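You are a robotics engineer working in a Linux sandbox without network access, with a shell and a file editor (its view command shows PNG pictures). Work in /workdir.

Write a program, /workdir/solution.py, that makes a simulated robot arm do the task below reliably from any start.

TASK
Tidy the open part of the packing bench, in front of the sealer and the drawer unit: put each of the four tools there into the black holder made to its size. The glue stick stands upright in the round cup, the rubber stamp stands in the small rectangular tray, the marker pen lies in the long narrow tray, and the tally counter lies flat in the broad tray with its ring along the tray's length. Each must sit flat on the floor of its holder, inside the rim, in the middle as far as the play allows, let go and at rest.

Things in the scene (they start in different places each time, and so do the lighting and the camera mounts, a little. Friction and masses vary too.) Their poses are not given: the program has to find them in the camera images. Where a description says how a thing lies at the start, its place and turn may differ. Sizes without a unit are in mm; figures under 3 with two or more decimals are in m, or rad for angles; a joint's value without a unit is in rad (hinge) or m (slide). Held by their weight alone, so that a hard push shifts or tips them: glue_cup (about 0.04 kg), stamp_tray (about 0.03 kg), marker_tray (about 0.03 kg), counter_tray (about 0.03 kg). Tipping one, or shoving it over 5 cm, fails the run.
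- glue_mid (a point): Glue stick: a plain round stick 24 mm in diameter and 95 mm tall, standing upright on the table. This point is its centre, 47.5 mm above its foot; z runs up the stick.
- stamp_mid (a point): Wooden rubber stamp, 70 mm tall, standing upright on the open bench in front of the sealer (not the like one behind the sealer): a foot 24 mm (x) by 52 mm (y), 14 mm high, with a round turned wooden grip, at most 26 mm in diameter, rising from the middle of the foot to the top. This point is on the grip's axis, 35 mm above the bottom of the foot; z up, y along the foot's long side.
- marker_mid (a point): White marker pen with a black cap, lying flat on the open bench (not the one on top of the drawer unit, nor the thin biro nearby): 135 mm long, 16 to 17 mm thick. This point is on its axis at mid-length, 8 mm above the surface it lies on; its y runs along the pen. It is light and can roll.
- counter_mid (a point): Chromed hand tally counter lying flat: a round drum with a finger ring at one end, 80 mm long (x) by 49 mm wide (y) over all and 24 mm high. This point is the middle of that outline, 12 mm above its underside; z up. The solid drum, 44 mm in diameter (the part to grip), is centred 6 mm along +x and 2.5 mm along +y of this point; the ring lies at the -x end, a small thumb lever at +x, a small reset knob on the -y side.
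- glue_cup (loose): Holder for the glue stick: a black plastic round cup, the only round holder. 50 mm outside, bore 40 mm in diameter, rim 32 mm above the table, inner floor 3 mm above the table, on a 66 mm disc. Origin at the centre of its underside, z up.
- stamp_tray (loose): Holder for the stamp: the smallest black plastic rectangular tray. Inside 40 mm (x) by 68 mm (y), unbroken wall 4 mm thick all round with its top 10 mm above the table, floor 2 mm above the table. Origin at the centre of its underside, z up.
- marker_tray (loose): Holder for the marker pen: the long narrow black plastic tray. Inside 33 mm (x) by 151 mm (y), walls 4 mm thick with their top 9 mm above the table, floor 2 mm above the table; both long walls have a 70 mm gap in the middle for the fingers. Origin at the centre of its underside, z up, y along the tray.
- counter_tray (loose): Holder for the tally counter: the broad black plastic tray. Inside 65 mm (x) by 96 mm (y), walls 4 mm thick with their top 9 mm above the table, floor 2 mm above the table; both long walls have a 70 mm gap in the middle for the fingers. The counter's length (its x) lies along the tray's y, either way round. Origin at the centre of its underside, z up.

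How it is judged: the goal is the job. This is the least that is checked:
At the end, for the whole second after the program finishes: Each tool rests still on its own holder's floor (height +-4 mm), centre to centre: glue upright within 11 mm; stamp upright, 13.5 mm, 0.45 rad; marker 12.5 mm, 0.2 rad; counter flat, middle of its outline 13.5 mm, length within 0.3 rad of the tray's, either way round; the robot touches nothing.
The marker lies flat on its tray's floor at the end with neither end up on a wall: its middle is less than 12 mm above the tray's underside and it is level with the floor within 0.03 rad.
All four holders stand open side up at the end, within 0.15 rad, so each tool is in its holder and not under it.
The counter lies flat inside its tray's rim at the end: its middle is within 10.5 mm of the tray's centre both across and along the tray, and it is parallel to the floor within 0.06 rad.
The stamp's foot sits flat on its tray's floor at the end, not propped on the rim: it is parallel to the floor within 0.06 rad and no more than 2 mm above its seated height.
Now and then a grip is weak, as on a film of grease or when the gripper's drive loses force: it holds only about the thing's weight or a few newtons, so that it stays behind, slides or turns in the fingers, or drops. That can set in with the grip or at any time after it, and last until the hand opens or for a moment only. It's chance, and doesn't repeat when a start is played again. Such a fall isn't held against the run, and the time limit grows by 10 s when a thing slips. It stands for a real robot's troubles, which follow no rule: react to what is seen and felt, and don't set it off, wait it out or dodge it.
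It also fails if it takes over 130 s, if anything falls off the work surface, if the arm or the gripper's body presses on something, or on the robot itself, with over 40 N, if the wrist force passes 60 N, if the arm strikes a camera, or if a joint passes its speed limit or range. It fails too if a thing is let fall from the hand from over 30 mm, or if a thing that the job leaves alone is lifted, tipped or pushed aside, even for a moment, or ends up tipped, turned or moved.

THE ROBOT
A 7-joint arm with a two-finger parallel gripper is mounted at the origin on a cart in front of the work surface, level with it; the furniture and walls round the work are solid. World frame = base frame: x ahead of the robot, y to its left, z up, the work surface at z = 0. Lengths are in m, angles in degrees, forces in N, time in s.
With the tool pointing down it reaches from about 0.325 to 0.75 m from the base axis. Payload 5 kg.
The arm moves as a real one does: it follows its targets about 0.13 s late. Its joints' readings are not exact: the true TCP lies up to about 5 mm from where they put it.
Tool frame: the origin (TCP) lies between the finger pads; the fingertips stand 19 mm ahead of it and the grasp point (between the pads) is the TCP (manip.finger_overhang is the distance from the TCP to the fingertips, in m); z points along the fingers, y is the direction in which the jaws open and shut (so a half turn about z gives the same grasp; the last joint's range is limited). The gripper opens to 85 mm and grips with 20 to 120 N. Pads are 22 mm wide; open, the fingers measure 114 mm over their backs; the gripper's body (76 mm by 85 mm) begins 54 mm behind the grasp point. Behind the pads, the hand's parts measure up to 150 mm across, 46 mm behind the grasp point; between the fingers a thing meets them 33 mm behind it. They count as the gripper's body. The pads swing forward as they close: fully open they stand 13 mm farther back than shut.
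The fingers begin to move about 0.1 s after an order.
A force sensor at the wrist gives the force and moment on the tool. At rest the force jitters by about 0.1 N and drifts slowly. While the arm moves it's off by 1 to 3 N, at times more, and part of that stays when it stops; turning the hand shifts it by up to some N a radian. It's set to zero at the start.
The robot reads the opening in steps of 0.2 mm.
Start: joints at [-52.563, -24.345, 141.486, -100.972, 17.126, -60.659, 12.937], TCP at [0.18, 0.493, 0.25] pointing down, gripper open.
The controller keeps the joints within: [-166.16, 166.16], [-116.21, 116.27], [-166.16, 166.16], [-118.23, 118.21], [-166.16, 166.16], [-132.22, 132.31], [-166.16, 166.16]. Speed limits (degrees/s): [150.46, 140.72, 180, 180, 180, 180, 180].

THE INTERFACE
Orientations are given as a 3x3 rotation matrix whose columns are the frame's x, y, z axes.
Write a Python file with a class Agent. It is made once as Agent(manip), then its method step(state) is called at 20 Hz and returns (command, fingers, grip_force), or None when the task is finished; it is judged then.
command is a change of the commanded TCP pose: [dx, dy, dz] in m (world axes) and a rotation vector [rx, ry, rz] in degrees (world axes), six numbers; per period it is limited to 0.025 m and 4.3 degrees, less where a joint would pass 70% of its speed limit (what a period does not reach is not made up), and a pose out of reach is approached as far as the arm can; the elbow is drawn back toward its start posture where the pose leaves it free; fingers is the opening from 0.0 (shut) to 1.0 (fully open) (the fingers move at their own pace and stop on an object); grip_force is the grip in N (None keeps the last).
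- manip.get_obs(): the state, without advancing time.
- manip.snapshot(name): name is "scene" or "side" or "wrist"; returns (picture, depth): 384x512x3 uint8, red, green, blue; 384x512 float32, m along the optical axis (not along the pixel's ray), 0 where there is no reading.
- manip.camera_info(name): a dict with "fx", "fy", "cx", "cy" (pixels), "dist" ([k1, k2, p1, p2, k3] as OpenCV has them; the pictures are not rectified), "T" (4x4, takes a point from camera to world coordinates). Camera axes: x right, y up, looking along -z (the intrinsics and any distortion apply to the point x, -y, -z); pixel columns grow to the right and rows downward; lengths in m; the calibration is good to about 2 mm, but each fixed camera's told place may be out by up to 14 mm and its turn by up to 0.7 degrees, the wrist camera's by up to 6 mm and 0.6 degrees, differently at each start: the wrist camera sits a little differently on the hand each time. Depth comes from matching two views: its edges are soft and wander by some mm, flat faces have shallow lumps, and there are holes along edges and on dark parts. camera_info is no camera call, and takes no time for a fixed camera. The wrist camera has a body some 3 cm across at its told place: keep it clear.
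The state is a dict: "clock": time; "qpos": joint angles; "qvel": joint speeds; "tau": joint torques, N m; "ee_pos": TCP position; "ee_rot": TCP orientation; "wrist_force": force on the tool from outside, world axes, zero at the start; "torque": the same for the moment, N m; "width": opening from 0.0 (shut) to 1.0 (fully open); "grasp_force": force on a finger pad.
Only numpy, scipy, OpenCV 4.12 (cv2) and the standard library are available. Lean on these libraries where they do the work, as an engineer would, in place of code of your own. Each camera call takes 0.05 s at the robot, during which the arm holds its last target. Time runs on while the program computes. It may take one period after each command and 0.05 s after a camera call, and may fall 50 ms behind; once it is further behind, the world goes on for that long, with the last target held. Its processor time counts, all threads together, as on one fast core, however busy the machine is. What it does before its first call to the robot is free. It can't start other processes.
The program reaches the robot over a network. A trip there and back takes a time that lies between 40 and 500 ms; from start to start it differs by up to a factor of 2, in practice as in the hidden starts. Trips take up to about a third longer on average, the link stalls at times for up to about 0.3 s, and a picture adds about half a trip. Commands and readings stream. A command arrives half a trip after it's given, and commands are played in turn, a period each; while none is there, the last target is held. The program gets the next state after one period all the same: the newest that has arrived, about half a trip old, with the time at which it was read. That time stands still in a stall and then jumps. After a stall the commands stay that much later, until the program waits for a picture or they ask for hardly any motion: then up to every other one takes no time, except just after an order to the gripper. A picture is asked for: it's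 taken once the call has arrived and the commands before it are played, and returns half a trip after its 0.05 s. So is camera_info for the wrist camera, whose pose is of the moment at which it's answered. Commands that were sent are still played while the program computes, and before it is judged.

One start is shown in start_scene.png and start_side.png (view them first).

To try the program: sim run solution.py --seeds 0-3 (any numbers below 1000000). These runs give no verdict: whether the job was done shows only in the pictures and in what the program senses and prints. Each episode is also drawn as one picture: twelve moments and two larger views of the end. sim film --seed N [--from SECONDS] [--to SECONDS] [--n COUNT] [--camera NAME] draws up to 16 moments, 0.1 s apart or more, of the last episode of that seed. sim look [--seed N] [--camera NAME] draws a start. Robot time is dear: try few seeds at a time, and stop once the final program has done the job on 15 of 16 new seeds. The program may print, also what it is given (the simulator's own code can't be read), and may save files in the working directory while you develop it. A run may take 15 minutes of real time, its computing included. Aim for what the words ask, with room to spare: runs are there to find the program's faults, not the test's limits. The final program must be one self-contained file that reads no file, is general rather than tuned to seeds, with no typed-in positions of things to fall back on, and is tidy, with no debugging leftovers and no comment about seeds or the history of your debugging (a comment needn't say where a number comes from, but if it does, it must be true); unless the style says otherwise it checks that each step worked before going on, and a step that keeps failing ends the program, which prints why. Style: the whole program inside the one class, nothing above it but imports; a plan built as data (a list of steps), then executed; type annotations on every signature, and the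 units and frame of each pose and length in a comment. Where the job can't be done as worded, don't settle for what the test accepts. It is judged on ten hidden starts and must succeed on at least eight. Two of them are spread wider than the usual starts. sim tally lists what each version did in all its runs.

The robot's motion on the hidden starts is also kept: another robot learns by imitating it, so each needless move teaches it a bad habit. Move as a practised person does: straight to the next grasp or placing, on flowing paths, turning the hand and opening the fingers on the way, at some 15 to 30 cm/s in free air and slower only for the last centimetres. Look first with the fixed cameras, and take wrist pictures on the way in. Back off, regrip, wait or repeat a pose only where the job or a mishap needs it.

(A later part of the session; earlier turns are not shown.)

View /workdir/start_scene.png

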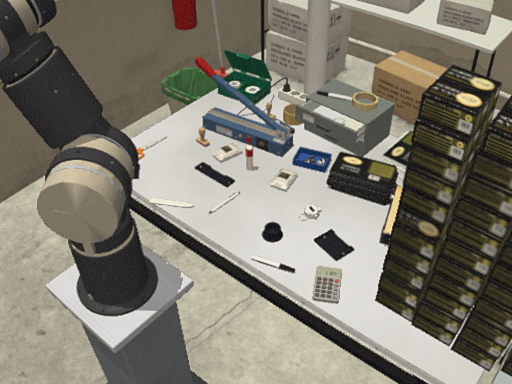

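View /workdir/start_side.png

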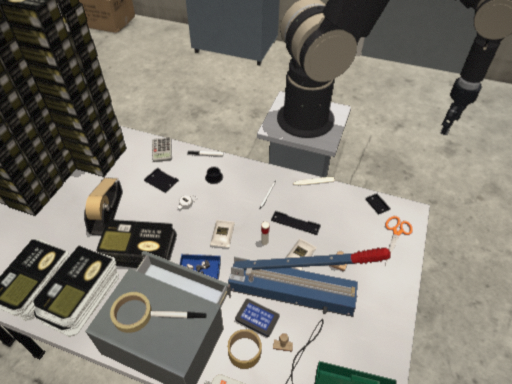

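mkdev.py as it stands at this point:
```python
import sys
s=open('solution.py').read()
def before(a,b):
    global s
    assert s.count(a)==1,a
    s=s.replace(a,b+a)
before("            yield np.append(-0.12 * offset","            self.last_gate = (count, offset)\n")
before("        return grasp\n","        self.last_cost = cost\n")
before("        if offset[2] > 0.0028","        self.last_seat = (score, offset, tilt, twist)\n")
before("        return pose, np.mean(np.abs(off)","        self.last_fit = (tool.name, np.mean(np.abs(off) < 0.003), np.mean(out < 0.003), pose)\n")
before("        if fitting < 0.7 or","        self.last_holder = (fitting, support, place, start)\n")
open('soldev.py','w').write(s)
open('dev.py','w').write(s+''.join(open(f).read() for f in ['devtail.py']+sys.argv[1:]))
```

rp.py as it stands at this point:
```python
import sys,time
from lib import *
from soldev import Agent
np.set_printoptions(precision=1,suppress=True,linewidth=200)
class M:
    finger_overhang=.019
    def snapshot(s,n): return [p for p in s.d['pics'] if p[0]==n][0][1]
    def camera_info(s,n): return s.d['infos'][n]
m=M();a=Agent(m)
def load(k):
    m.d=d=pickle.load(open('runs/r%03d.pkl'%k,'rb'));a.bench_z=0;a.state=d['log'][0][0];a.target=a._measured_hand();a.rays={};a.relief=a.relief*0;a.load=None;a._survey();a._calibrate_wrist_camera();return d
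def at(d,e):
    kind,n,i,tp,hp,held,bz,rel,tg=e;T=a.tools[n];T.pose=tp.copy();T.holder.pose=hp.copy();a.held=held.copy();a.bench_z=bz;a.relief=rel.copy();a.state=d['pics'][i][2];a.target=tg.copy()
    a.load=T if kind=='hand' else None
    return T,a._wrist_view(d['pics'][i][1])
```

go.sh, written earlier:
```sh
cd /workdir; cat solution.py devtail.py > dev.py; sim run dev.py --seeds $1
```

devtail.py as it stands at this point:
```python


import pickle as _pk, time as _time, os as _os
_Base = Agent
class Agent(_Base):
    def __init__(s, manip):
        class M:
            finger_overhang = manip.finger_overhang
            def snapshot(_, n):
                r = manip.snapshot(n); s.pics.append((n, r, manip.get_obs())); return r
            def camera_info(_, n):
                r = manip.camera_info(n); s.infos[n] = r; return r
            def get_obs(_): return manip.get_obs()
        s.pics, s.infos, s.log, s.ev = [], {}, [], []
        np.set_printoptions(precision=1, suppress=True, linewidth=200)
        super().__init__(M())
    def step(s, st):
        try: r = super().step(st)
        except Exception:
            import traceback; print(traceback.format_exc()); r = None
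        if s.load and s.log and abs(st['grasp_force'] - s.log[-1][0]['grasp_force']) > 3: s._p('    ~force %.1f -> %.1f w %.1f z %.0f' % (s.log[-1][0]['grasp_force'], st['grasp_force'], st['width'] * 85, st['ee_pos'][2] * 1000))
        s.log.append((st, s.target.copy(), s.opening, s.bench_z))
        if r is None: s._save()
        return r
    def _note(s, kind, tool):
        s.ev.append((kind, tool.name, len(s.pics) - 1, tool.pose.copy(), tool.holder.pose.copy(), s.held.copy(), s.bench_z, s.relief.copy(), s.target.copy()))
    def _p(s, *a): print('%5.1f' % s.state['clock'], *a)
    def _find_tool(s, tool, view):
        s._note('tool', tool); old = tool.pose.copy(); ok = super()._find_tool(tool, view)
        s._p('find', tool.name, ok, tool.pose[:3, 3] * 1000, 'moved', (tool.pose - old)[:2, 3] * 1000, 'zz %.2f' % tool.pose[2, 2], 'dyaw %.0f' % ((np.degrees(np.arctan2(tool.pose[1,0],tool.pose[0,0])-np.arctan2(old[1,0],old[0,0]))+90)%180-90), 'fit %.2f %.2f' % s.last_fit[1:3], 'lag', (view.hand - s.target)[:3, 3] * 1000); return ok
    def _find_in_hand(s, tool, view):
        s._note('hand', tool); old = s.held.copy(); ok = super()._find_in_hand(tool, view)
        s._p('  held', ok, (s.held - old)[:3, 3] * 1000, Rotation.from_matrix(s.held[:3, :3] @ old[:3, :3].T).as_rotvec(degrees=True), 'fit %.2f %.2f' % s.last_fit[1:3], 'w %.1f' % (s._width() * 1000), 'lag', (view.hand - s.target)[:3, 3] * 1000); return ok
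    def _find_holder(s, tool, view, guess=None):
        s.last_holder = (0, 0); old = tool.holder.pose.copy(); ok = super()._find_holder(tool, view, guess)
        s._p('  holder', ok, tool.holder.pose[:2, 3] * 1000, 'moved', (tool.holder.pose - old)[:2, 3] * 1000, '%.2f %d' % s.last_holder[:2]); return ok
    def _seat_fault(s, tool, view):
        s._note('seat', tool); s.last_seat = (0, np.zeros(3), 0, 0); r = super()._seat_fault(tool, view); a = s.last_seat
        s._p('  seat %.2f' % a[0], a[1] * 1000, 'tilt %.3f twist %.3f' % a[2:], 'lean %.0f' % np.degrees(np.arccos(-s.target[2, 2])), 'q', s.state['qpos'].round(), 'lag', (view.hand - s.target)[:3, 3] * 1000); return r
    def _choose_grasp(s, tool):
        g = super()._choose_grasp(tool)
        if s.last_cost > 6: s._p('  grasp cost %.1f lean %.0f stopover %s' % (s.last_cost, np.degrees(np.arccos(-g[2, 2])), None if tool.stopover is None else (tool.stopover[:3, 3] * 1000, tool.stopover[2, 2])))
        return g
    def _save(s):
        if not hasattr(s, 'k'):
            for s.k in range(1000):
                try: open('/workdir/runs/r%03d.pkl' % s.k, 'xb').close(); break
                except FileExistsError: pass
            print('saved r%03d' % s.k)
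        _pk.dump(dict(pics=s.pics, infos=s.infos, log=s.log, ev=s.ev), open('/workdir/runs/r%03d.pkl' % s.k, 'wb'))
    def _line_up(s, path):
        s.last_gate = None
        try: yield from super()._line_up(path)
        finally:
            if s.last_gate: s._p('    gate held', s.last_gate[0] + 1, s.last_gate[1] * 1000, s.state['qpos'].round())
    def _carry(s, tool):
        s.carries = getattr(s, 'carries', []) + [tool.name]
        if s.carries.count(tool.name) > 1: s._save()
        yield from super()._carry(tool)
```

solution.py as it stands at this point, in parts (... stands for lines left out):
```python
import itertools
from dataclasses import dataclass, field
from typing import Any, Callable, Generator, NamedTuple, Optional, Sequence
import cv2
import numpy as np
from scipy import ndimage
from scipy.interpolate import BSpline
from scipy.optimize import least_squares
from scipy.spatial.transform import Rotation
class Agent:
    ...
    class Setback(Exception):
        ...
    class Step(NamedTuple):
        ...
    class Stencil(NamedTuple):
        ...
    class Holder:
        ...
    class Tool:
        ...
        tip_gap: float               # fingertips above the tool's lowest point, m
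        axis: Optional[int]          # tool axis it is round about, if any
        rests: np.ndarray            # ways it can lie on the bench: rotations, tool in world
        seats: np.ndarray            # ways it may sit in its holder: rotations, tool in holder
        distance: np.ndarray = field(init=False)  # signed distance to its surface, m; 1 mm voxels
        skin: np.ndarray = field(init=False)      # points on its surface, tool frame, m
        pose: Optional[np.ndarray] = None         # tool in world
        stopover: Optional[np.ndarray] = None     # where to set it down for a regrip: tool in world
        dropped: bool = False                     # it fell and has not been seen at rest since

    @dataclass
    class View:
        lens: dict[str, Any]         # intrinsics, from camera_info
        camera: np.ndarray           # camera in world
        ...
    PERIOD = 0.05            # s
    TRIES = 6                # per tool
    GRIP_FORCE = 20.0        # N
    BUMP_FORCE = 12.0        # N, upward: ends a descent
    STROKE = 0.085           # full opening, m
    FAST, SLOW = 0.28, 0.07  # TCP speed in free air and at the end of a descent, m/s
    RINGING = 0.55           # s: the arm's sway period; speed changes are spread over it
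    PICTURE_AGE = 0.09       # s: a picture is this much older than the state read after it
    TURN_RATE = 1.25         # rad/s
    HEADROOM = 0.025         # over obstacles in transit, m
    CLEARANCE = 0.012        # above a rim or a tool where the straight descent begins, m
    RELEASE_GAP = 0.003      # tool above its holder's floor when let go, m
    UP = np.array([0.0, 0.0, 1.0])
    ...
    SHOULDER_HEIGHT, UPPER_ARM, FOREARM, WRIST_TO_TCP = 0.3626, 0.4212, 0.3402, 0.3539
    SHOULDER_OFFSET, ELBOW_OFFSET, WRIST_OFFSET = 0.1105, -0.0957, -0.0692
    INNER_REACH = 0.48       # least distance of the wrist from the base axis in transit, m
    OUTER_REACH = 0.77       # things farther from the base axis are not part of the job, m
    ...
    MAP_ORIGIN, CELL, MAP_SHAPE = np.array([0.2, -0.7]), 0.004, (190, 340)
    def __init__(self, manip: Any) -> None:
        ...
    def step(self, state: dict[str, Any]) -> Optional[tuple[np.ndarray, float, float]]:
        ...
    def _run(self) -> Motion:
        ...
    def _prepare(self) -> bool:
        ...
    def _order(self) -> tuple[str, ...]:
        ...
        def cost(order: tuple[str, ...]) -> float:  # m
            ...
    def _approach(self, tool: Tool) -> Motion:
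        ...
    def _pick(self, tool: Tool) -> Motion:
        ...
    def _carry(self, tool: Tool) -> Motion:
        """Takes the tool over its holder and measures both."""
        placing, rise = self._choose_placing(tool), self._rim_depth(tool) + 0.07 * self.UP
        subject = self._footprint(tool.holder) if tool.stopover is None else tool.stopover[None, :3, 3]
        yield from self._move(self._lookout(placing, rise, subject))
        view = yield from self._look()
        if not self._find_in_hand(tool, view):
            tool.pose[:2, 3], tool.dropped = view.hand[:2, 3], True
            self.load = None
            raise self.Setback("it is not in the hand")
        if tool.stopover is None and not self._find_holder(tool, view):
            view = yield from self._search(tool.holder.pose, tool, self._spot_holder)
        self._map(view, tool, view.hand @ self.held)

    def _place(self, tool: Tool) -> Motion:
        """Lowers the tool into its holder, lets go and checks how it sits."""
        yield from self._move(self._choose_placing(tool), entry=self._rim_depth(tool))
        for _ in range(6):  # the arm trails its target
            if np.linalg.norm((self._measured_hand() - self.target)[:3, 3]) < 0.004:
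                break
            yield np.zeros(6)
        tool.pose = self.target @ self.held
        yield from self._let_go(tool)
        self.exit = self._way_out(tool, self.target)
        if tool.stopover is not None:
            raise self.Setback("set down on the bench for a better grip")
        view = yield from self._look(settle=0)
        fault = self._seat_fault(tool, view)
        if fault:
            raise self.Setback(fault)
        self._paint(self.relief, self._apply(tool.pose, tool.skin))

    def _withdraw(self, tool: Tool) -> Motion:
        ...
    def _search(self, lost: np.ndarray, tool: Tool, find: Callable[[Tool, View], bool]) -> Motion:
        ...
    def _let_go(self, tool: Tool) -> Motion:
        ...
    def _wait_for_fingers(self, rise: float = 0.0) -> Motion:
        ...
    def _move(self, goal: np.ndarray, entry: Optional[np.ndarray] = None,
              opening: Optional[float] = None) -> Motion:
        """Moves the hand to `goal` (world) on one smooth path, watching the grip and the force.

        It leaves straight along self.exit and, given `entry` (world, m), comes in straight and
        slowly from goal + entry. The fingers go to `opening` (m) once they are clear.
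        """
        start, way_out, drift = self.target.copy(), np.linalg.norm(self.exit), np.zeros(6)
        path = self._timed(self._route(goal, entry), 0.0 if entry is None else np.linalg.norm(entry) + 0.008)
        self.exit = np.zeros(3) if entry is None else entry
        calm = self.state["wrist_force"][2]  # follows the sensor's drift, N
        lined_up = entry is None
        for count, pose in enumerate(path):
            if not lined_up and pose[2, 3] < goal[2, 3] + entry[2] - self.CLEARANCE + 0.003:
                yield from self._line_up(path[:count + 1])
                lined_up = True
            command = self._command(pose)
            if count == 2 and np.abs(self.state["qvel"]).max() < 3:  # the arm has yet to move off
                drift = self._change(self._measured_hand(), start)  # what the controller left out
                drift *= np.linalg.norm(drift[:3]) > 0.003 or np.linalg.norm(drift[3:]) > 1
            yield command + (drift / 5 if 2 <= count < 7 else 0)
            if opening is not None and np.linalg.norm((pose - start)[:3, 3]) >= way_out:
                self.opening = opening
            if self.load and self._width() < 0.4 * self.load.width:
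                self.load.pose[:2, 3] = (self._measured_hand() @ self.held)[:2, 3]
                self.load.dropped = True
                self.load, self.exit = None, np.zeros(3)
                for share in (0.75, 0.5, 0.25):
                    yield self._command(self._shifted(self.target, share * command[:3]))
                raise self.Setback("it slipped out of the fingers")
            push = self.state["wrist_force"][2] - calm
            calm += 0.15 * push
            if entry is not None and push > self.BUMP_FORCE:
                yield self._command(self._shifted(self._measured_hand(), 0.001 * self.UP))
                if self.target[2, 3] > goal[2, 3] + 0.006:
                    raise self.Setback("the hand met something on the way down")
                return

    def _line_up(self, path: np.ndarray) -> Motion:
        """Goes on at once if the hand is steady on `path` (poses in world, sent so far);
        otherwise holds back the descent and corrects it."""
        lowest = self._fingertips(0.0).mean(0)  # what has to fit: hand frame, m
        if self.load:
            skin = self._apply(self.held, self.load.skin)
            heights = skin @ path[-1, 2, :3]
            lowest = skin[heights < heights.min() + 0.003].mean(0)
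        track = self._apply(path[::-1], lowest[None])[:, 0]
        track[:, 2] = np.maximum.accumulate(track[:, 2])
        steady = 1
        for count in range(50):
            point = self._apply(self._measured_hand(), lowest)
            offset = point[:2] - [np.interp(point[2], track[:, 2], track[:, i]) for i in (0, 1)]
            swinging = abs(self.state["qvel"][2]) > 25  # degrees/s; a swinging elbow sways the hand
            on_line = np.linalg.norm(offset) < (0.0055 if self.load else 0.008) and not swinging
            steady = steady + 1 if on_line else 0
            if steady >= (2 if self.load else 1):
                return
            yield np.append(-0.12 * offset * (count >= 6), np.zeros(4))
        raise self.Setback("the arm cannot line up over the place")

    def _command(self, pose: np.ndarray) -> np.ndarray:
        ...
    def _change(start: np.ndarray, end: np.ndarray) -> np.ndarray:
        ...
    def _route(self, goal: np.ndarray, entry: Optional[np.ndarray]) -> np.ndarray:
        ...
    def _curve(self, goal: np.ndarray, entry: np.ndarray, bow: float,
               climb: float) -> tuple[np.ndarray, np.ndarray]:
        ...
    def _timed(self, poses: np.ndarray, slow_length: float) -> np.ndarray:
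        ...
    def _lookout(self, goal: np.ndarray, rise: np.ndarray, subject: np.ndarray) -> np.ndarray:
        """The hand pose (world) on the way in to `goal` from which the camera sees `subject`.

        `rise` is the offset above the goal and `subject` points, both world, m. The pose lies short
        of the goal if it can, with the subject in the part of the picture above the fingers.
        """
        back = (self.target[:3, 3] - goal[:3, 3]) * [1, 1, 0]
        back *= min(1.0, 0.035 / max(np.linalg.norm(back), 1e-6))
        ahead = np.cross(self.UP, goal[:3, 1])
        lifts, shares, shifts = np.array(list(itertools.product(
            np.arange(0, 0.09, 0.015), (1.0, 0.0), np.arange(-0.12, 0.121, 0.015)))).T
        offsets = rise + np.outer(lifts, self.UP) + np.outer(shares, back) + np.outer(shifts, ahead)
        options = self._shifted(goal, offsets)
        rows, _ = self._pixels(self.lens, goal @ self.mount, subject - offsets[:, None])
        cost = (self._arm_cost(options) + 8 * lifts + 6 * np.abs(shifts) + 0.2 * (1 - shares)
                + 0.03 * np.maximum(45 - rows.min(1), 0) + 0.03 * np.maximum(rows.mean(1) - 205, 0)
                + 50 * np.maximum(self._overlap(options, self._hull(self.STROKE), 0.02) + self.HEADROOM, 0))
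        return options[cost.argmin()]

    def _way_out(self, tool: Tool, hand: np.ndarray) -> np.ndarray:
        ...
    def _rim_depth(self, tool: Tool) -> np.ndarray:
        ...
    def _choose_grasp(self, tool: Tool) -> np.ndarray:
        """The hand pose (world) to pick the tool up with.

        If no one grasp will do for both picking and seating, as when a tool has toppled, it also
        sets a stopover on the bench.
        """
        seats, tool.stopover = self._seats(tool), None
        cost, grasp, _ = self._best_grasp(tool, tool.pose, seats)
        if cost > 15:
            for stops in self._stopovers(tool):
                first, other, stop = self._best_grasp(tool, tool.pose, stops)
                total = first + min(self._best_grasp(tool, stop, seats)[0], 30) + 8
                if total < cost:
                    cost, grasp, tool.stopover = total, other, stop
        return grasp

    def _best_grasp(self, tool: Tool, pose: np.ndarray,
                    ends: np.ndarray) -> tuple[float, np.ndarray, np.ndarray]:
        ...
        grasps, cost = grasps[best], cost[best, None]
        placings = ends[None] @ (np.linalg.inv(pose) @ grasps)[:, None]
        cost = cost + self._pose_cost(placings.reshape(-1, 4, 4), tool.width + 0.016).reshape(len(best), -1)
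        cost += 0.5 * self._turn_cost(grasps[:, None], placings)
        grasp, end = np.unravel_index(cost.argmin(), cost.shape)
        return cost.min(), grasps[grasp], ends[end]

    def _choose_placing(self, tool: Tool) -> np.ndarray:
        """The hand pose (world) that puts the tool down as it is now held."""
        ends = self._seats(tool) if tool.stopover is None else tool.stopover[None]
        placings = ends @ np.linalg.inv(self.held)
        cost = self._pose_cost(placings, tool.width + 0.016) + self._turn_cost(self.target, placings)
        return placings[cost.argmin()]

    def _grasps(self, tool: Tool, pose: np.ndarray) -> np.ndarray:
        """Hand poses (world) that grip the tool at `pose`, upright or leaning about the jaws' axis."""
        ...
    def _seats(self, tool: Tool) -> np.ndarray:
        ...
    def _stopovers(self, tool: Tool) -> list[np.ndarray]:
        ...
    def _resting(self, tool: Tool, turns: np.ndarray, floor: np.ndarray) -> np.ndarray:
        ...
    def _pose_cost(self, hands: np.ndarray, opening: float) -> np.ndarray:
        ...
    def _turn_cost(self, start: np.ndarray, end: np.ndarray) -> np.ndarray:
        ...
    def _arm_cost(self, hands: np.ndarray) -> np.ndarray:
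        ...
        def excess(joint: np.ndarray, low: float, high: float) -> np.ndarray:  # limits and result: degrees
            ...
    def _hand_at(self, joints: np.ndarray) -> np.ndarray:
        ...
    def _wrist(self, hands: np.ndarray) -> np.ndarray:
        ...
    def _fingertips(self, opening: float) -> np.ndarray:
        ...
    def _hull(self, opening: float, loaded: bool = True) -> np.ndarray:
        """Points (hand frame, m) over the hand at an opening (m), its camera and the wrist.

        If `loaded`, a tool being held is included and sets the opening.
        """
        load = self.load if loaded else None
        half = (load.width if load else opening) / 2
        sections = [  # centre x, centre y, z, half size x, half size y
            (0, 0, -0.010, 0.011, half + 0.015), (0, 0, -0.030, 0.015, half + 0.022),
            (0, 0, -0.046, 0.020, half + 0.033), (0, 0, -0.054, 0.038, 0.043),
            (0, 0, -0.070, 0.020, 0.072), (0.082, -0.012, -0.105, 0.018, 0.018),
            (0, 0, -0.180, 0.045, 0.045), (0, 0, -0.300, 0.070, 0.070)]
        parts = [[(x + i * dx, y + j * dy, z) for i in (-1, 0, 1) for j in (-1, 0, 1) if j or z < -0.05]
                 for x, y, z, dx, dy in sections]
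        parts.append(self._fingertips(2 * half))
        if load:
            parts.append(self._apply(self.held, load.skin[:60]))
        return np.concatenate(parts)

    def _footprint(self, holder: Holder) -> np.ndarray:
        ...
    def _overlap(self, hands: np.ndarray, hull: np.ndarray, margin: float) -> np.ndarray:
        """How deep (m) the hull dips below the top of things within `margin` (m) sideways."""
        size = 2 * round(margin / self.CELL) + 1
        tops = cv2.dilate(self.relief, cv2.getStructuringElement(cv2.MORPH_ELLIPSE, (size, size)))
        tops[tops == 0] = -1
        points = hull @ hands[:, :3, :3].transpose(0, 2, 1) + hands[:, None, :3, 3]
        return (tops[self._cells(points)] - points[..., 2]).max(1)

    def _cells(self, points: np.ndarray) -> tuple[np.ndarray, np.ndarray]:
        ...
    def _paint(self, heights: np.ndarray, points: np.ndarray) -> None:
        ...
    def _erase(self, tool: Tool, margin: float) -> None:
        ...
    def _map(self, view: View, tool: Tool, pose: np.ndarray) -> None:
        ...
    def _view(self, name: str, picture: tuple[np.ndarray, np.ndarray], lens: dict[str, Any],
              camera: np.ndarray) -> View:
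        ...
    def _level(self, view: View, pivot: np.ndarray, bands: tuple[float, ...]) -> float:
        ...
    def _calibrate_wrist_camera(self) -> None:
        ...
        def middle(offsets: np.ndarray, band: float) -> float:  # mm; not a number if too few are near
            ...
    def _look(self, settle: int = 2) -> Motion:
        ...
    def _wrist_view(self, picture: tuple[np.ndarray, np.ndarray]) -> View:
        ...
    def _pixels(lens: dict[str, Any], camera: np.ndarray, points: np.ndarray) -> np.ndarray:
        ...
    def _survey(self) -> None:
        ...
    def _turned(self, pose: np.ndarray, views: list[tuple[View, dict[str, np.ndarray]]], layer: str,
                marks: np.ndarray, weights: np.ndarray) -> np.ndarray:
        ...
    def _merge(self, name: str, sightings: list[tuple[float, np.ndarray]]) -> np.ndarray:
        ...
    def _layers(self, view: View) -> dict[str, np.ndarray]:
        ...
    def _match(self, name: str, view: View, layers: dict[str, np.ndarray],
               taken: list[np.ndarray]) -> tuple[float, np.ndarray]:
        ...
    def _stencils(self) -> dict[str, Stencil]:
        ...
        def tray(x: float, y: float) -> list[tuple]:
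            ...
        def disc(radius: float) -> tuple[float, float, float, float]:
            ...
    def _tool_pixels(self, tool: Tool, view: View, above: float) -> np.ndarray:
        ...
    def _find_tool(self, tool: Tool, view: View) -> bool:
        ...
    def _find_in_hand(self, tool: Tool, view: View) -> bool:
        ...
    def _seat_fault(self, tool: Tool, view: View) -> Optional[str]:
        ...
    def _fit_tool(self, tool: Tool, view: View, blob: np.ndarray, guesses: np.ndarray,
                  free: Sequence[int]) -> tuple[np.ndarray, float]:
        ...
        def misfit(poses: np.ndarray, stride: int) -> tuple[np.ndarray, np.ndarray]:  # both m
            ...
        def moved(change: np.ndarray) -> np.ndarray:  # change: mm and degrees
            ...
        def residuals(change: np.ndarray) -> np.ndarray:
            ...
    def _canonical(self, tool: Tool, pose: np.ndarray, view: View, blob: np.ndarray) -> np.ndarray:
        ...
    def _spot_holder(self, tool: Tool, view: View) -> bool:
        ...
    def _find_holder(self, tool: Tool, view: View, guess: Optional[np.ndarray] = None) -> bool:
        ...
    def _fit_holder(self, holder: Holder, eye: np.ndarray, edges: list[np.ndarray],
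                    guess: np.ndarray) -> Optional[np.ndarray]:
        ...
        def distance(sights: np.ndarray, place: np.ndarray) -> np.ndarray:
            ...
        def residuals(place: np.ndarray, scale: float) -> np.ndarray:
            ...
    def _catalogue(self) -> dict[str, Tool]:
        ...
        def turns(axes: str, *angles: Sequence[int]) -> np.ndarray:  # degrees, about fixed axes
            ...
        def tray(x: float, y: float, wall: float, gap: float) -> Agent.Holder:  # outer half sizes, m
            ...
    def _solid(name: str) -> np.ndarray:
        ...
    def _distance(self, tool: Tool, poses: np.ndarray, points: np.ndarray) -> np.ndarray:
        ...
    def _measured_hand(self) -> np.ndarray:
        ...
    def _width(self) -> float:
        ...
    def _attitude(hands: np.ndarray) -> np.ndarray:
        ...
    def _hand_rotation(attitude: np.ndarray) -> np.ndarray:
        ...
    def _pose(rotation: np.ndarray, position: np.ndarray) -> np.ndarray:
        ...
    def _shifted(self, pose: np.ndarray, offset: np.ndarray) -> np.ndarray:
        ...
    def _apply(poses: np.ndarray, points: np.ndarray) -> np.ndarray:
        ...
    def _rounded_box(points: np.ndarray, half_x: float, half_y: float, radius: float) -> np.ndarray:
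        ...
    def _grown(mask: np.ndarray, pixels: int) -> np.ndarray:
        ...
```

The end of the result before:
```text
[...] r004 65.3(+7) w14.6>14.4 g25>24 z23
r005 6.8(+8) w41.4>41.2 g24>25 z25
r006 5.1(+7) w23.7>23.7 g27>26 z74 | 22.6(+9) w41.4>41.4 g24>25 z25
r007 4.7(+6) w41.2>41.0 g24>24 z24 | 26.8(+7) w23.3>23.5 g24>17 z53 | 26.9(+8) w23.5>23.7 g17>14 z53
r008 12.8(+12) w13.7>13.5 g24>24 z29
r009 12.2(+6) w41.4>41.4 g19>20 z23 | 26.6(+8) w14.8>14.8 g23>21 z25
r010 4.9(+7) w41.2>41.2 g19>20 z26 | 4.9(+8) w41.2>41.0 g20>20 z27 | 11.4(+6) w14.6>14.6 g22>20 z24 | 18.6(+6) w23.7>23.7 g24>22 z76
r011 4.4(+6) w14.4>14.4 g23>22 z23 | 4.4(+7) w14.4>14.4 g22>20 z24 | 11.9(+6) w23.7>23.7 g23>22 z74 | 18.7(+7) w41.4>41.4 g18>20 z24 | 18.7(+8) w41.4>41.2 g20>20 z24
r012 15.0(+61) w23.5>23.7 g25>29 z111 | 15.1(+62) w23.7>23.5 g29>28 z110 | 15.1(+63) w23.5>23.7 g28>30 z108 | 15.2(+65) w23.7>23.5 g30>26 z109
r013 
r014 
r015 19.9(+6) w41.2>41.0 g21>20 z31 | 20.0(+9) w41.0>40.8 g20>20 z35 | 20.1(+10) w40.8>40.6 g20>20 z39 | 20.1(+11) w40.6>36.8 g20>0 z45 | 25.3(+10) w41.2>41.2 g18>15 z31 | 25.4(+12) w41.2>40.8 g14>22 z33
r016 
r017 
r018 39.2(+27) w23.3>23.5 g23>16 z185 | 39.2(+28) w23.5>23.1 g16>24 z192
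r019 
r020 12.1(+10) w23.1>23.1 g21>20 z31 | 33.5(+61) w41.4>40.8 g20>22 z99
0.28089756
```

```bash
cd /workdir && cat > p15.py <<'EOF'
s=open('solution.py').read()
def rep(a,b,n=1):
    global s
    assert s.count(a)==n,(a,s.count(a))
    s=s.replace(a,b)
rep('''        lined_up = entry is None
''','''        lined_up, width, squeeze = entry is None, self._width(), self.state["grasp_force"]
''')
rep('''                self.load, self.exit = None, np.zeros(3)
                for share in (0.75, 0.5, 0.25):
                    yield self._command(self._shifted(self.target, share * command[:3]))
                raise self.Setback("it slipped out of the fingers")
''','''                self.load, self.exit = None, np.zeros(3)
                yield from self._brake(command[:3])
                raise self.Setback("it slipped out of the fingers")
            if self.load and not lined_up and (abs(self._width() - width) > 0.0005
                                               or self.state["grasp_force"] < 0.6 * squeeze - 1):
                yield from self._brake(command[:3])
                raise self.Setback("it shifted in the fingers after it was measured")
''')
rep('''    def _line_up(self''','''    def _brake(self, stride: np.ndarray) -> Motion:
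        """Brings the hand to rest from a `stride` per period (world, m)."""
        for share in (0.75, 0.5, 0.25):
            yield self._command(self._shifted(self.target, share * stride))

    def _line_up(self''')
rep('''                + 0.03 * np.maximum(45 - rows.min(1), 0) + 0.03 * np.maximum(rows.mean(1) - 205, 0)
''','''                + 0.03 * np.maximum(45 - rows.min(1), 0)
                + np.interp(rows.mean(1), (205, 225, 384), (0, 0.6, 25))
''')
rep('''            (0, 0, -0.180, 0.045, 0.045), (0, 0, -0.300, 0.070, 0.070)]''','''            (0, 0, -0.120, 0.040, 0.040), (0, 0, -0.180, 0.045, 0.045)]''')
rep('''over the hand at an opening (m), its camera and the wrist.''','''over the hand at an opening (m) and its camera.''')
rep('''        """How deep (m) the hull dips below the top of things within `margin` (m) sideways."""
''','''        """How deep (m) the hull (hand frame) and the wrist behind it dip below the top of things
        within `margin` (m) sideways, for each hand pose (world)."""
''')
rep('''        return (tops[self._cells(points)] - points[..., 2]).max(1)
''','''        depth = (tops[self._cells(points)] - points[..., 2]).max(1)
        for behind, radius, below in ((0.25, 0.055, 0.06), (self.WRIST_TO_TCP, 0.11, 0.08)):  # housings, m
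            centres = hands[:, :3, 3] - behind * hands[:, :3, 2]
            around = cv2.dilate(tops, np.ones((2 * round(radius / self.CELL) + 1,) * 2, np.uint8))
            depth = np.maximum(depth, around[self._cells(centres)] - centres[:, 2] + below)
        return depth
''')
open('solution.py','w').write(s)
EOF
cp solution.py sol_v11.py; python3 p15.py; python3 mkdev.py
cat > t_cmp.py <<'EOF'
from rp import *
import importlib,sol_v11
b=sol_v11.Agent(m)
for k in range(1,21):
    d=load(k)
    for e in d['ev']:
        if e[0]!='tool': continue
        T,v=at(d,e)
        if not a._find_tool(T,v): continue
        a._erase(T,.015);a._map(v,T,T.pose)
        t=time.process_time();g=a._choose_grasp(T);t=time.process_time()-t
        b.target=a.target;b.relief=a.relief;b.tools=a.tools;so=T.stopover;g2=b._choose_grasp(T)
        if np.abs(g-g2).max()>1e-3 or so is not None or a.last_cost>8 or t>.1: print(k,T.name,'cost %.1f'%a.last_cost,'lean %.0f/%.0f'%tuple(np.degrees(np.arccos([-g[2,2],-g2[2,2]]))),'t %.2f'%t,None if so is None else (so[:3,3]*1000,so[2,2]))
EOF
python3 t_cmp.py
```

```text
3 counter cost 15.0 lean 30/30 t 0.09 None
4 glue cost 2.0 lean 10/10 t 0.10 None
5 glue cost 3.3 lean 15/15 t 0.11 None
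6 glue cost 1.5 lean 10/10 t 0.10 None
6 counter cost 11.5 lean 20/20 t 0.02 None
7 glue cost 1.1 lean 5/5 t 0.11 None
8 glue cost 0.6 lean 5/5 t 0.10 None
10 glue cost 2.8 lean 20/20 t 0.11 None
11 glue cost 0.0 lean nan/nan t 0.11 None
12 glue cost 1.2 lean 10/10 t 0.11 None
13 glue cost 2.9 lean 20/20 t 0.11 None
15 counter cost 11.1 lean 30/30 t 0.01 None
15 glue cost 0.4 lean nan/nan t 0.11 None
18 glue cost 1.5 lean 10/10 t 0.11 None
18 glue cost 8.4 lean 40/40 t 0.03 None
18 glue cost 8.4 lean 40/40 t 0.02 None
19 counter cost 17.9 lean 30/30 t 0.06 None
19 glue cost 0.5 lean 0/0 t 0.11 None
19 glue cost 8.5 lean 40/40 t 0.04 None
19 glue cost 8.5 lean 40/40 t 0.02 None
19 stamp cost 14.3 lean 47/25 t 0.01 None
20 glue cost 9.6 lean 45/45 t 0.04 None
20 glue cost 9.5 lean 45/45 t 0.02 None
/workdir/t_cmp.py:13: RuntimeWarning: invalid value encountered in arccos
  if np.abs(g-g2).max()>1e-3 or so is not None or a.last_cost>8 or t>.1: print(k,T.name,'cost %.1f'%a.last_cost,'lean %.0f/%.0f'%tuple(np.degrees(np.arccos([-g[2,2],-g2[2,2]]))),'t %.2f'%t,None if so is None else (so[:3,3]*1000,so[2,2]))
```

```bash
cd /workdir && cat > t_wr.py <<'EOF'
from rp import *
for k in range(1,21):
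    d=pickle.load(open('runs/r%03d.pkl'%k,'rb'));a.relief=d['ev'][-1][7];H=np.array([l[1] for l in d['log']])
    o=a._overlap(H,np.array([[0,0,-.2]]),.02)+.025;i=o.argmax()
    print(k,'%.3f'%o[i],'t %.1f'%d['log'][i][0]['clock'],H[i,:3,3]*1000,a._wrist(H[i:i+1])[0]*1000)
EOF
python3 t_wr.py; bash go.sh 17 topple.py
```

```text
1 -0.010 t 33.7 [606.1 281.7  26. ] [609.6 284.6 379.9]
2 -0.150 t 8.6 [ 347.  -292.6   57.8] [ 381.1 -305.9  409.8]
3 -0.011 t 10.9 [566.6  97.1 109.3] [712.9 236.6 399.8]
4 0.006 t 77.0 [615.4 319.   27. ] [611.6 316.  380.8]
5 -0.023 t 32.5 [643.5 304.6  55.6] [639.6 299.4 409.4]
6 -0.145 t 9.2 [ 349.9 -330.6   77.8] [ 373.6 -310.5  430.4]
7 -0.145 t 15.7 [ 662.3 -191.1   79.2] [ 651.4 -160.   431.5]
8 -0.092 t 22.8 [693.7  28.4  56.4] [702.4  32.4 410.2]
9 -0.147 t 22.2 [ 453.4 -169.7   80.7] [ 453.7 -168.   434.6]
10 -0.023 t 29.4 [605.4 289.1  58.6] [641.3 299.6 410.6]
11 -0.047 t 14.6 [646.  260.7  81.5] [650.4 263.1 435.3]
12 -0.141 t 28.6 [ 518.3 -479.8   26.4] [ 517.1 -325.2  344.8]
13 -0.023 t 31.4 [605.3 289.4  58.4] [637.3 300.8 410.7]
14 -0.019 t 8.4 [655.2 272.7  58.4] [635.3 331.4 406.9]
15 -0.122 t 29.2 [523.2  95.5  36. ] [596.9 285.8 325.2]
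16 -0.127 t 27.2 [ 517.6 -480.8   26.5] [ 507.7 -300.2  330.7]
seed 17: ran (52.58 s, 1.02 s of it while the program computed)
  peaks (forces smoothed over 0.04 s; joint_speed as a share of its limit): {'wrist_N': 4.97, 'joint_speed': 0.55}
  printed:
      0.0   grasp cost 14.3 lean 35 stopover None
      4.8 find counter True [ 326.3 -390.4   12. ] moved [ -7.9 -13.4] zz 1.00 dyaw -9 fit 1.00 1.00 lag [-0.2  0.5  0.3]
      4.8   grasp cost 17.8 lean 30 stopover None
      6.1     gate held 9 [-9.1 -3.2] [-166.  -80.  124.  -85.   46.  -71.  -57.]
      9.0   held True [ 0.8 -0.3 -1.4] [-0.8 -0.5  0.4] fit 1.00 1.00 w 41.4 lag [0.1 1.  3.6]
      9.0   holder True [ 496.5 -499.2] moved [-3.4 -7.8] 0.99 43
    saved r021
     11.3     gate held 25 [-2.3  4.8] [-166.  -89.  117.  -69.   46.  -61.  -92.]
     12.5   holder True [ 496.3 -499.2] moved [-0.1 -0. ] 0.97 72
     12.5   seat 1.00 [0.1 1.9 0.1] tilt 0.014 twist 0.013 lean 29 q [-166.  -90.  117.  -69.   46.  -60.  -92.] lag [-1.9  4.4  1.7]
     14.5 find glue True [ 546.8 -271.3   47.5] moved [-2.9 -7.4] zz 1.00 dyaw -87 fit 0.99 1.00 lag [-3.2  5.2 -1.1]
     16.6 DEV topple cost 3.2489379427714433
    18.8 s: pick glue: DEV topple.
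     20.4 find glue True [ 541.5 -279.8   12. ] moved [-5.3 -8.6] zz 0.00 dyaw 61 fit 0.98 1.00 lag [-1.1 -3.8  2.5]
     20.7 find glue True [ 541.8 -278.4   12. ] moved [0.4 1.4] zz 0.00 dyaw 0 fit 0.98 1.00 lag [ 0.3  2.4 -2.2]
     20.7   grasp cost 8.5 lean 40 stopover None
     22.9     ~force 2.8 -> 23.6 w 23.3 z 25
     25.6   held True [-2.2  0.8 -2.5] [-0.6 -0.3 -0.7] fit 1.00 1.00 w 23.3 lag [-0.3 -0.5  0.8]
     25.6   holder True [620.  311.8] moved [  4. -18.] 1.00 18
     27.9   holder False [620.  311.8] moved [0. 0.] 0.89 3
     27.9   seat 1.00 [ 0.3 -0.5 -1.1] tilt 0.014 twist 0.000 lean 50 q [-145.  -55.  165.  -88.   97.  -45. -126.] lag [ 0.   0.4 -0.2]
     29.9 find marker True [487.3  90.5   8. ] moved [ 5.8 -7.8] zz 1.00 dyaw -12 fit 1.00 0.99 lag [0.8 0.3 0.9]
     33.0   held True [-2.5  0.  -0.5] [-3.  -0.4  0. ] fit 1.00 1.00 w 14.6 lag [-0.5 -1.4  0.1]
     33.0   holder True [593.8  20.1] moved [  0.3 -12.7] 1.00 31
     34.9   holder True [593.8  21.3] moved [-0.1  1.3] 1.00 54
     34.9   seat 1.00 [-0.1 -1.1 -1.3] tilt 0.007 twist 0.016 lean 3 q [-137.  -58.  152.  -87.   35.  -47.  -95.] lag [ 0.1  0.3 -0.6]
     37.0 find stamp True [ 446.7 -110.    35. ] moved [ 0.3 -5.8] zz 1.00 dyaw 7 fit 1.00 1.00 lag [1.  1.7 0.6]
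     39.0 DEV topple cost 4.200384567315401
    41.2 s: pick stamp: DEV topple.
     42.8 find stamp True [ 458.7 -101.6   12. ] moved [12.   8.4] zz 0.00 dyaw 8 fit 0.99 1.00 lag [2.4 4.6 4.1]
     42.8   grasp cost 14.2 lean 47 stopover None
     48.4   held True [-2.1 -0.  -1. ] [ 0.3 -1.1  0.3] fit 1.00 1.00 w 22.7 lag [-0.1 -1.   0.2]
     48.4   holder True [362.6 321.3] moved [6.2 5.5] 1.00 37
     50.4   holder False [362.6 321.3] moved [0. 0.] 1.00 0
     50.4   seat 1.00 [ 0.2  2.6 -0.3] tilt 0.013 twist 0.005 lean 46 q [-131.  -62.  165.  -75.   56.  -78. -143.] lag [0.6 0.7 0.7]
    All four tools are in their holders.
seed 17 drawn, picture: /workdir/pics/film_36_17.png
1 run
Traceback (most recent call last):
  File "/workdir/t_wr.py", line 3, in <module>
    d=pickle.load(open('runs/r%03d.pkl'%k,'rb'));a.relief=d['ev'][-1][7];H=np.array([l[1] for l in d['log']])
                                                          ~~~~~~~^^^^
IndexError: list index out of range
```

```bash
cd /workdir && cat > p16.py <<'EOF'
s=open('solution.py').read()
def rep(a,b,n=1):
    global s
    assert s.count(a)==n,(a,s.count(a))
    s=s.replace(a,b)
rep("# where to set it down for a regrip: tool in world","# ways to set it down for a regrip: tool in world")
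rep('''        placing, rise = self._choose_placing(tool), self._rim_depth(tool) + 0.07 * self.UP
        subject = self._footprint(tool.holder) if tool.stopover is None else tool.stopover[None, :3, 3]
''','''        cost, placing = self._choose_placing(tool)
        rise, expected = self._rim_depth(tool) + 0.07 * self.UP, self.held
        subject = self._footprint(tool.holder) if tool.stopover is None else tool.stopover[:, :3, 3]
''')
rep('''        self._map(view, tool, view.hand @ self.held)
''','''        self._map(view, tool, view.hand @ self.held)
        pivot = abs(self._change(expected, self.held)[4])  # about the jaws' axis, degrees
        if pivot > 20 and self._choose_placing(tool)[0] > cost + 20:
            tool.stopover, self.held = self._stopovers(tool)[0], expected  # the bench will turn it back
''')
rep('''self._move(self._choose_placing(tool), entry''','''self._move(self._choose_placing(tool)[1], entry''')
rep('''total, other, stop
''','''total, other, stops
''')
rep('''    def _choose_placing(self, tool: Tool) -> np.ndarray:
        """The hand pose (world) that puts the tool down as it is now held."""
        ends = self._seats(tool) if tool.stopover is None else tool.stopover[None]
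''','''    def _choose_placing(self, tool: Tool) -> tuple[float, np.ndarray]:
        """Cost and hand pose (world) of the easiest way to put the tool down as it is now held."""
        ends = self._seats(tool) if tool.stopover is None else tool.stopover
''')
rep("        return placings[cost.argmin()]\n","        return cost.min(), placings[cost.argmin()]\n")
open('solution.py','w').write(s)
EOF
python3 p16.py; sed -i 's/(tool.stopover\[:3, 3\] \* 1000, tool.stopover\[2, 2\])/(tool.stopover[0, :3, 3] * 1000, tool.stopover[0, 2, 2])/' devtail.py
cat > stopover.py <<'EOF'
    def _best_grasp(s, tool, pose, ends):
        c, g, e = super()._best_grasp(tool, pose, ends)
        direct = np.linalg.norm(ends[0, :2, 3] - tool.holder.pose[:2, 3]) < 0.01 and pose is tool.pose
        return c + 25 * (direct and tool.name in ('glue', 'stamp') and abs(pose[2, 2]) < 0.5 and not getattr(tool, 'stops', 0)), g, e
    def _choose_placing(s, tool):
        c, p = super()._choose_placing(tool)
        return c + 25 * (tool.name == 'marker' and abs(s.held[2, 1] - getattr(s, 'h0', 0)) > 0.3), p
    def _place(s, tool):
        s._save()
        if tool.stopover is not None: tool.stops = 1; s._p('stopover at', tool.stopover[0, :3, 3] * 1000, tool.stopover[0, 2, 2])
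        yield from super()._place(tool)
    def _pick(s, tool):
        yield from super()._pick(tool)
        s.toppled = getattr(s, 'toppled', [])
        if tool.name == 'marker': s.h0 = s.held[2, 1]
        if tool.name == 'marker' and tool.name not in s.toppled:
            s.toppled.append(tool.name); s.exit = 0 * s.UP
            gs = np.array([s.target @ s._pose(Rotation.from_euler('y', a, degrees=True).as_matrix(), np.zeros(3)) for a in (-30, 30)]); gs[:, 2, 3] += 0.005
            yield from s._move(gs[s._pose_cost(gs, 0.03).argmin()]); s.exit = 0.05 * s.UP
        if tool.name in ('glue', 'stamp') and tool.name not in s.toppled:
            s.toppled.append(tool.name); best = None
            T = s.target @ s.held
            axes = [T[:3, 1]] if tool.name == 'stamp' else [s.target[:3, 1]]
            for ax in axes:
              for ang in (-42, 42):
                g = s.target.copy(); g[:3, :3] = Rotation.from_rotvec(ax * ang, degrees=True).as_matrix() @ g[:3, :3]
                g[2, 3] += 0.016 - s._apply(g @ s.held, tool.skin)[:, 2].min()
                c = s._pose_cost(g[None], 0.05)[0]
                if best is None or c < best[0]: best = (c, g)
            s.exit = 0.005 * s.UP
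            yield from s._move(best[1])
            for _ in range(5): yield np.zeros(6)
            s.load = None; s.opening = 0.085
            for _ in range(16): yield np.zeros(6)
            tool.dropped = True; s.exit = 0.04 * s.UP
            raise s.Setback('DEV topple')
EOF
bash go.sh 17 stopover.py
```

```text
seed 17: ran (73.88 s, 1.71 s of it while the program computed)
  peaks (forces smoothed over 0.04 s; joint_speed as a share of its limit): {'wrist_N': 4.97, 'joint_speed': 0.57}
  printed:
      0.0   grasp cost 14.3 lean 35 stopover None
      4.8 find counter True [ 326.5 -390.3   12. ] moved [ -7.7 -13.3] zz 1.00 dyaw -9 fit 1.00 1.00 lag [-0.2  0.5  0.3]
      4.8   grasp cost 17.9 lean 30 stopover None
      6.1     gate held 9 [-9.9 -3.5] [-166.  -80.  124.  -85.   46.  -72.  -58.]
      9.0   held True [ 0.6 -0.3 -1.4] [-0.8 -0.6  0.4] fit 1.00 1.00 w 41.4 lag [0.1 1.  3.7]
      9.0   holder True [ 496.5 -499.1] moved [-3.4 -7.7] 1.00 43
    saved r022
     11.2     gate held 23 [-2.4  4.9] [-166.  -89.  117.  -69.   46.  -61.  -92.]
     12.3   holder True [ 496.5 -499.3] moved [ 0.  -0.2] 0.97 70
     12.3   seat 1.00 [-0.   2.6  0. ] tilt 0.014 twist 0.006 lean 29 q [-166.  -90.  117.  -69.   47.  -60.  -92.] lag [-1.8  4.5  1.7]
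     14.4 find glue True [ 547.4 -271.4   47.5] moved [-2.4 -7.5] zz 1.00 dyaw 89 fit 1.00 1.00 lag [-2.9  4.8 -1.1]
    18.6 s: pick glue: DEV topple.
     20.1 find glue True [ 540.4 -282.5   12. ] moved [ -7.  -11.1] zz 0.00 dyaw 59 fit 0.97 1.00 lag [-0.6 -2.5  1.9]
     20.5 find glue True [ 540.7 -281.8   12. ] moved [0.4 0.7] zz 0.00 dyaw 0 fit 0.98 1.00 lag [ 0.1  1.9 -2. ]
     20.5   grasp cost 17.0 lean 0 stopover (array([ 540., -280.,   15.]), np.float64(2.2204460492503128e-16))
     22.6     ~force 1.6 -> 22.8 w 23.3 z 22
     23.9   held True [-0.1  0.1 -1.1] [-1.7  0.2 -0. ] fit 1.00 1.00 w 23.3 lag [0.7 0.8 0.3]
     23.9 stopover at [ 540. -280.   15.] 2.2204460492503128e-16
    25.7 s: place glue: set down on the bench for a better grip.
     25.7   grasp cost 8.5 lean 40 stopover None
     27.2 find glue True [ 540.4 -279.9   12. ] moved [0.4 0.1] zz -0.00 dyaw 1 fit 1.00 1.00 lag [0.6 0.9 0.2]
     27.2   grasp cost 8.0 lean 45 stopover None
     29.0     ~force 1.8 -> 23.1 w 23.3 z 26
     31.9   held True [-1.   1.2 -0.8] [-0.8 -0.5 -0.8] fit 1.00 1.00 w 23.3 lag [-1.  -1.8 -2.1]
     31.9   holder True [619.9 312.2] moved [  3.9 -17.6] 1.00 20
     34.1   holder True [619.8 313. ] moved [-0.   0.7] 1.00 8
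     34.1   seat 1.00 [ 1.2 -0.  -1.1] tilt 0.013 twist 0.000 lean 46 q [-139.  -49.  165.  -99.  111.  -31. -126.] lag [ 0.1  0.7 -0.1]
     36.0 find marker True [487.9  91.    8. ] moved [ 6.4 -7.4] zz 1.00 dyaw -12 fit 0.99 1.00 lag [0.6 2.1 1. ]
     40.4   held True [-1.9  0.2 -0.2] [-4.8 21.6  0.1] fit 1.00 1.00 w 14.1 lag [ 0.5 -3.1  3.5]
     40.4   holder True [593.8  20.1] moved [  0.2 -12.6] 1.00 31
     40.4 stopover at [476.  92.  11.] 1.0
     41.7     gate held 3 [0.7 3.3] [-121.  -43.  159. -115.   32.  -27.  -91.]
    42.5 s: place marker: set down on the bench for a better grip.
     43.6 find marker True [474.8  89.9   8. ] moved [-1.2 -2.1] zz 1.00 dyaw -1 fit 1.00 1.00 lag [ 1.5 -0.3  2.2]
     45.3     ~force 4.3 -> 20.9 w 14.6 z 24
     46.7   held True [-2.9  0.9  0.4] [-6.2 -0.5 -0. ] fit 1.00 1.00 w 14.6 lag [ 0.6 -2.3  2. ]
     46.7   holder True [594.2  20.9] moved [0.4 0.8] 1.00 32
     48.9   holder True [593.7  21.1] moved [-0.4  0.3] 1.00 53
     48.9   seat 1.00 [ 0.6 -2.2 -1.3] tilt 0.006 twist 0.024 lean 1 q [-138.  -53.  157.  -93.   30.  -39.  -92.] lag [-0.3 -1.9 -1.7]
     51.0 find stamp True [ 447.  -109.6   35. ] moved [ 0.6 -5.5] zz 1.00 dyaw 7 fit 1.00 1.00 lag [ 1.  -0.2 -0.6]
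    55.1 s: pick stamp: DEV topple.
     56.6 find stamp True [467.5 -93.3  12. ] moved [20.5 16.3] zz 0.00 dyaw 15 fit 0.99 1.00 lag [1.9 3.4 4.4]
     56.6   grasp cost 19.2 lean 35 stopover (array([ 464., -108.,   38.]), np.float64(1.0))
     58.9     ~force 13.6 -> 19.6 w 23.3 z 27
     61.7   held True [-2.1  0.2 -1. ] [ 4.9 -1.5 -4.6] fit 1.00 1.00 w 23.3 lag [0.1 0.8 2.2]
     61.7 stopover at [ 464. -108.   38.] 1.0
    63.5 s: place stamp: set down on the bench for a better grip.
     65.4 find stamp True [ 462.4 -108.9   35. ] moved [-1.6 -0.9] zz 1.00 dyaw -8 fit 1.00 1.00 lag [ 0.1 -3.1  3.2]
     67.6     ~force 19.6 -> 14.1 w 23.5 z 56
     67.6     ~force 14.1 -> 11.0 w 23.9 z 58
     70.0   held True [ 0.3 -0.6  0.6] [ 1.1  0.3 -0.1] fit 1.00 1.00 w 23.9 lag [ 0.2 -0.2  1.1]
     70.0   holder True [362.5 318.5] moved [6.1 2.7] 1.00 41
     71.7   holder True [362.  318.7] moved [-0.5  0.2] 0.95 49
     71.7   seat 1.00 [-1.5  1.3 -0.2] tilt 0.013 twist 0.074 lean 5 q [ -96.  -41.  163. -109.   24.  -38.   34.] lag [-0.2  0.2  0.7]
    All four tools are in their holders.
seed 17 drawn, picture: /workdir/pics/film_37_17.png
1 run
```

```bash
cd /workdir && python3 show.py 14
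```

View /workdir/pics/p.png

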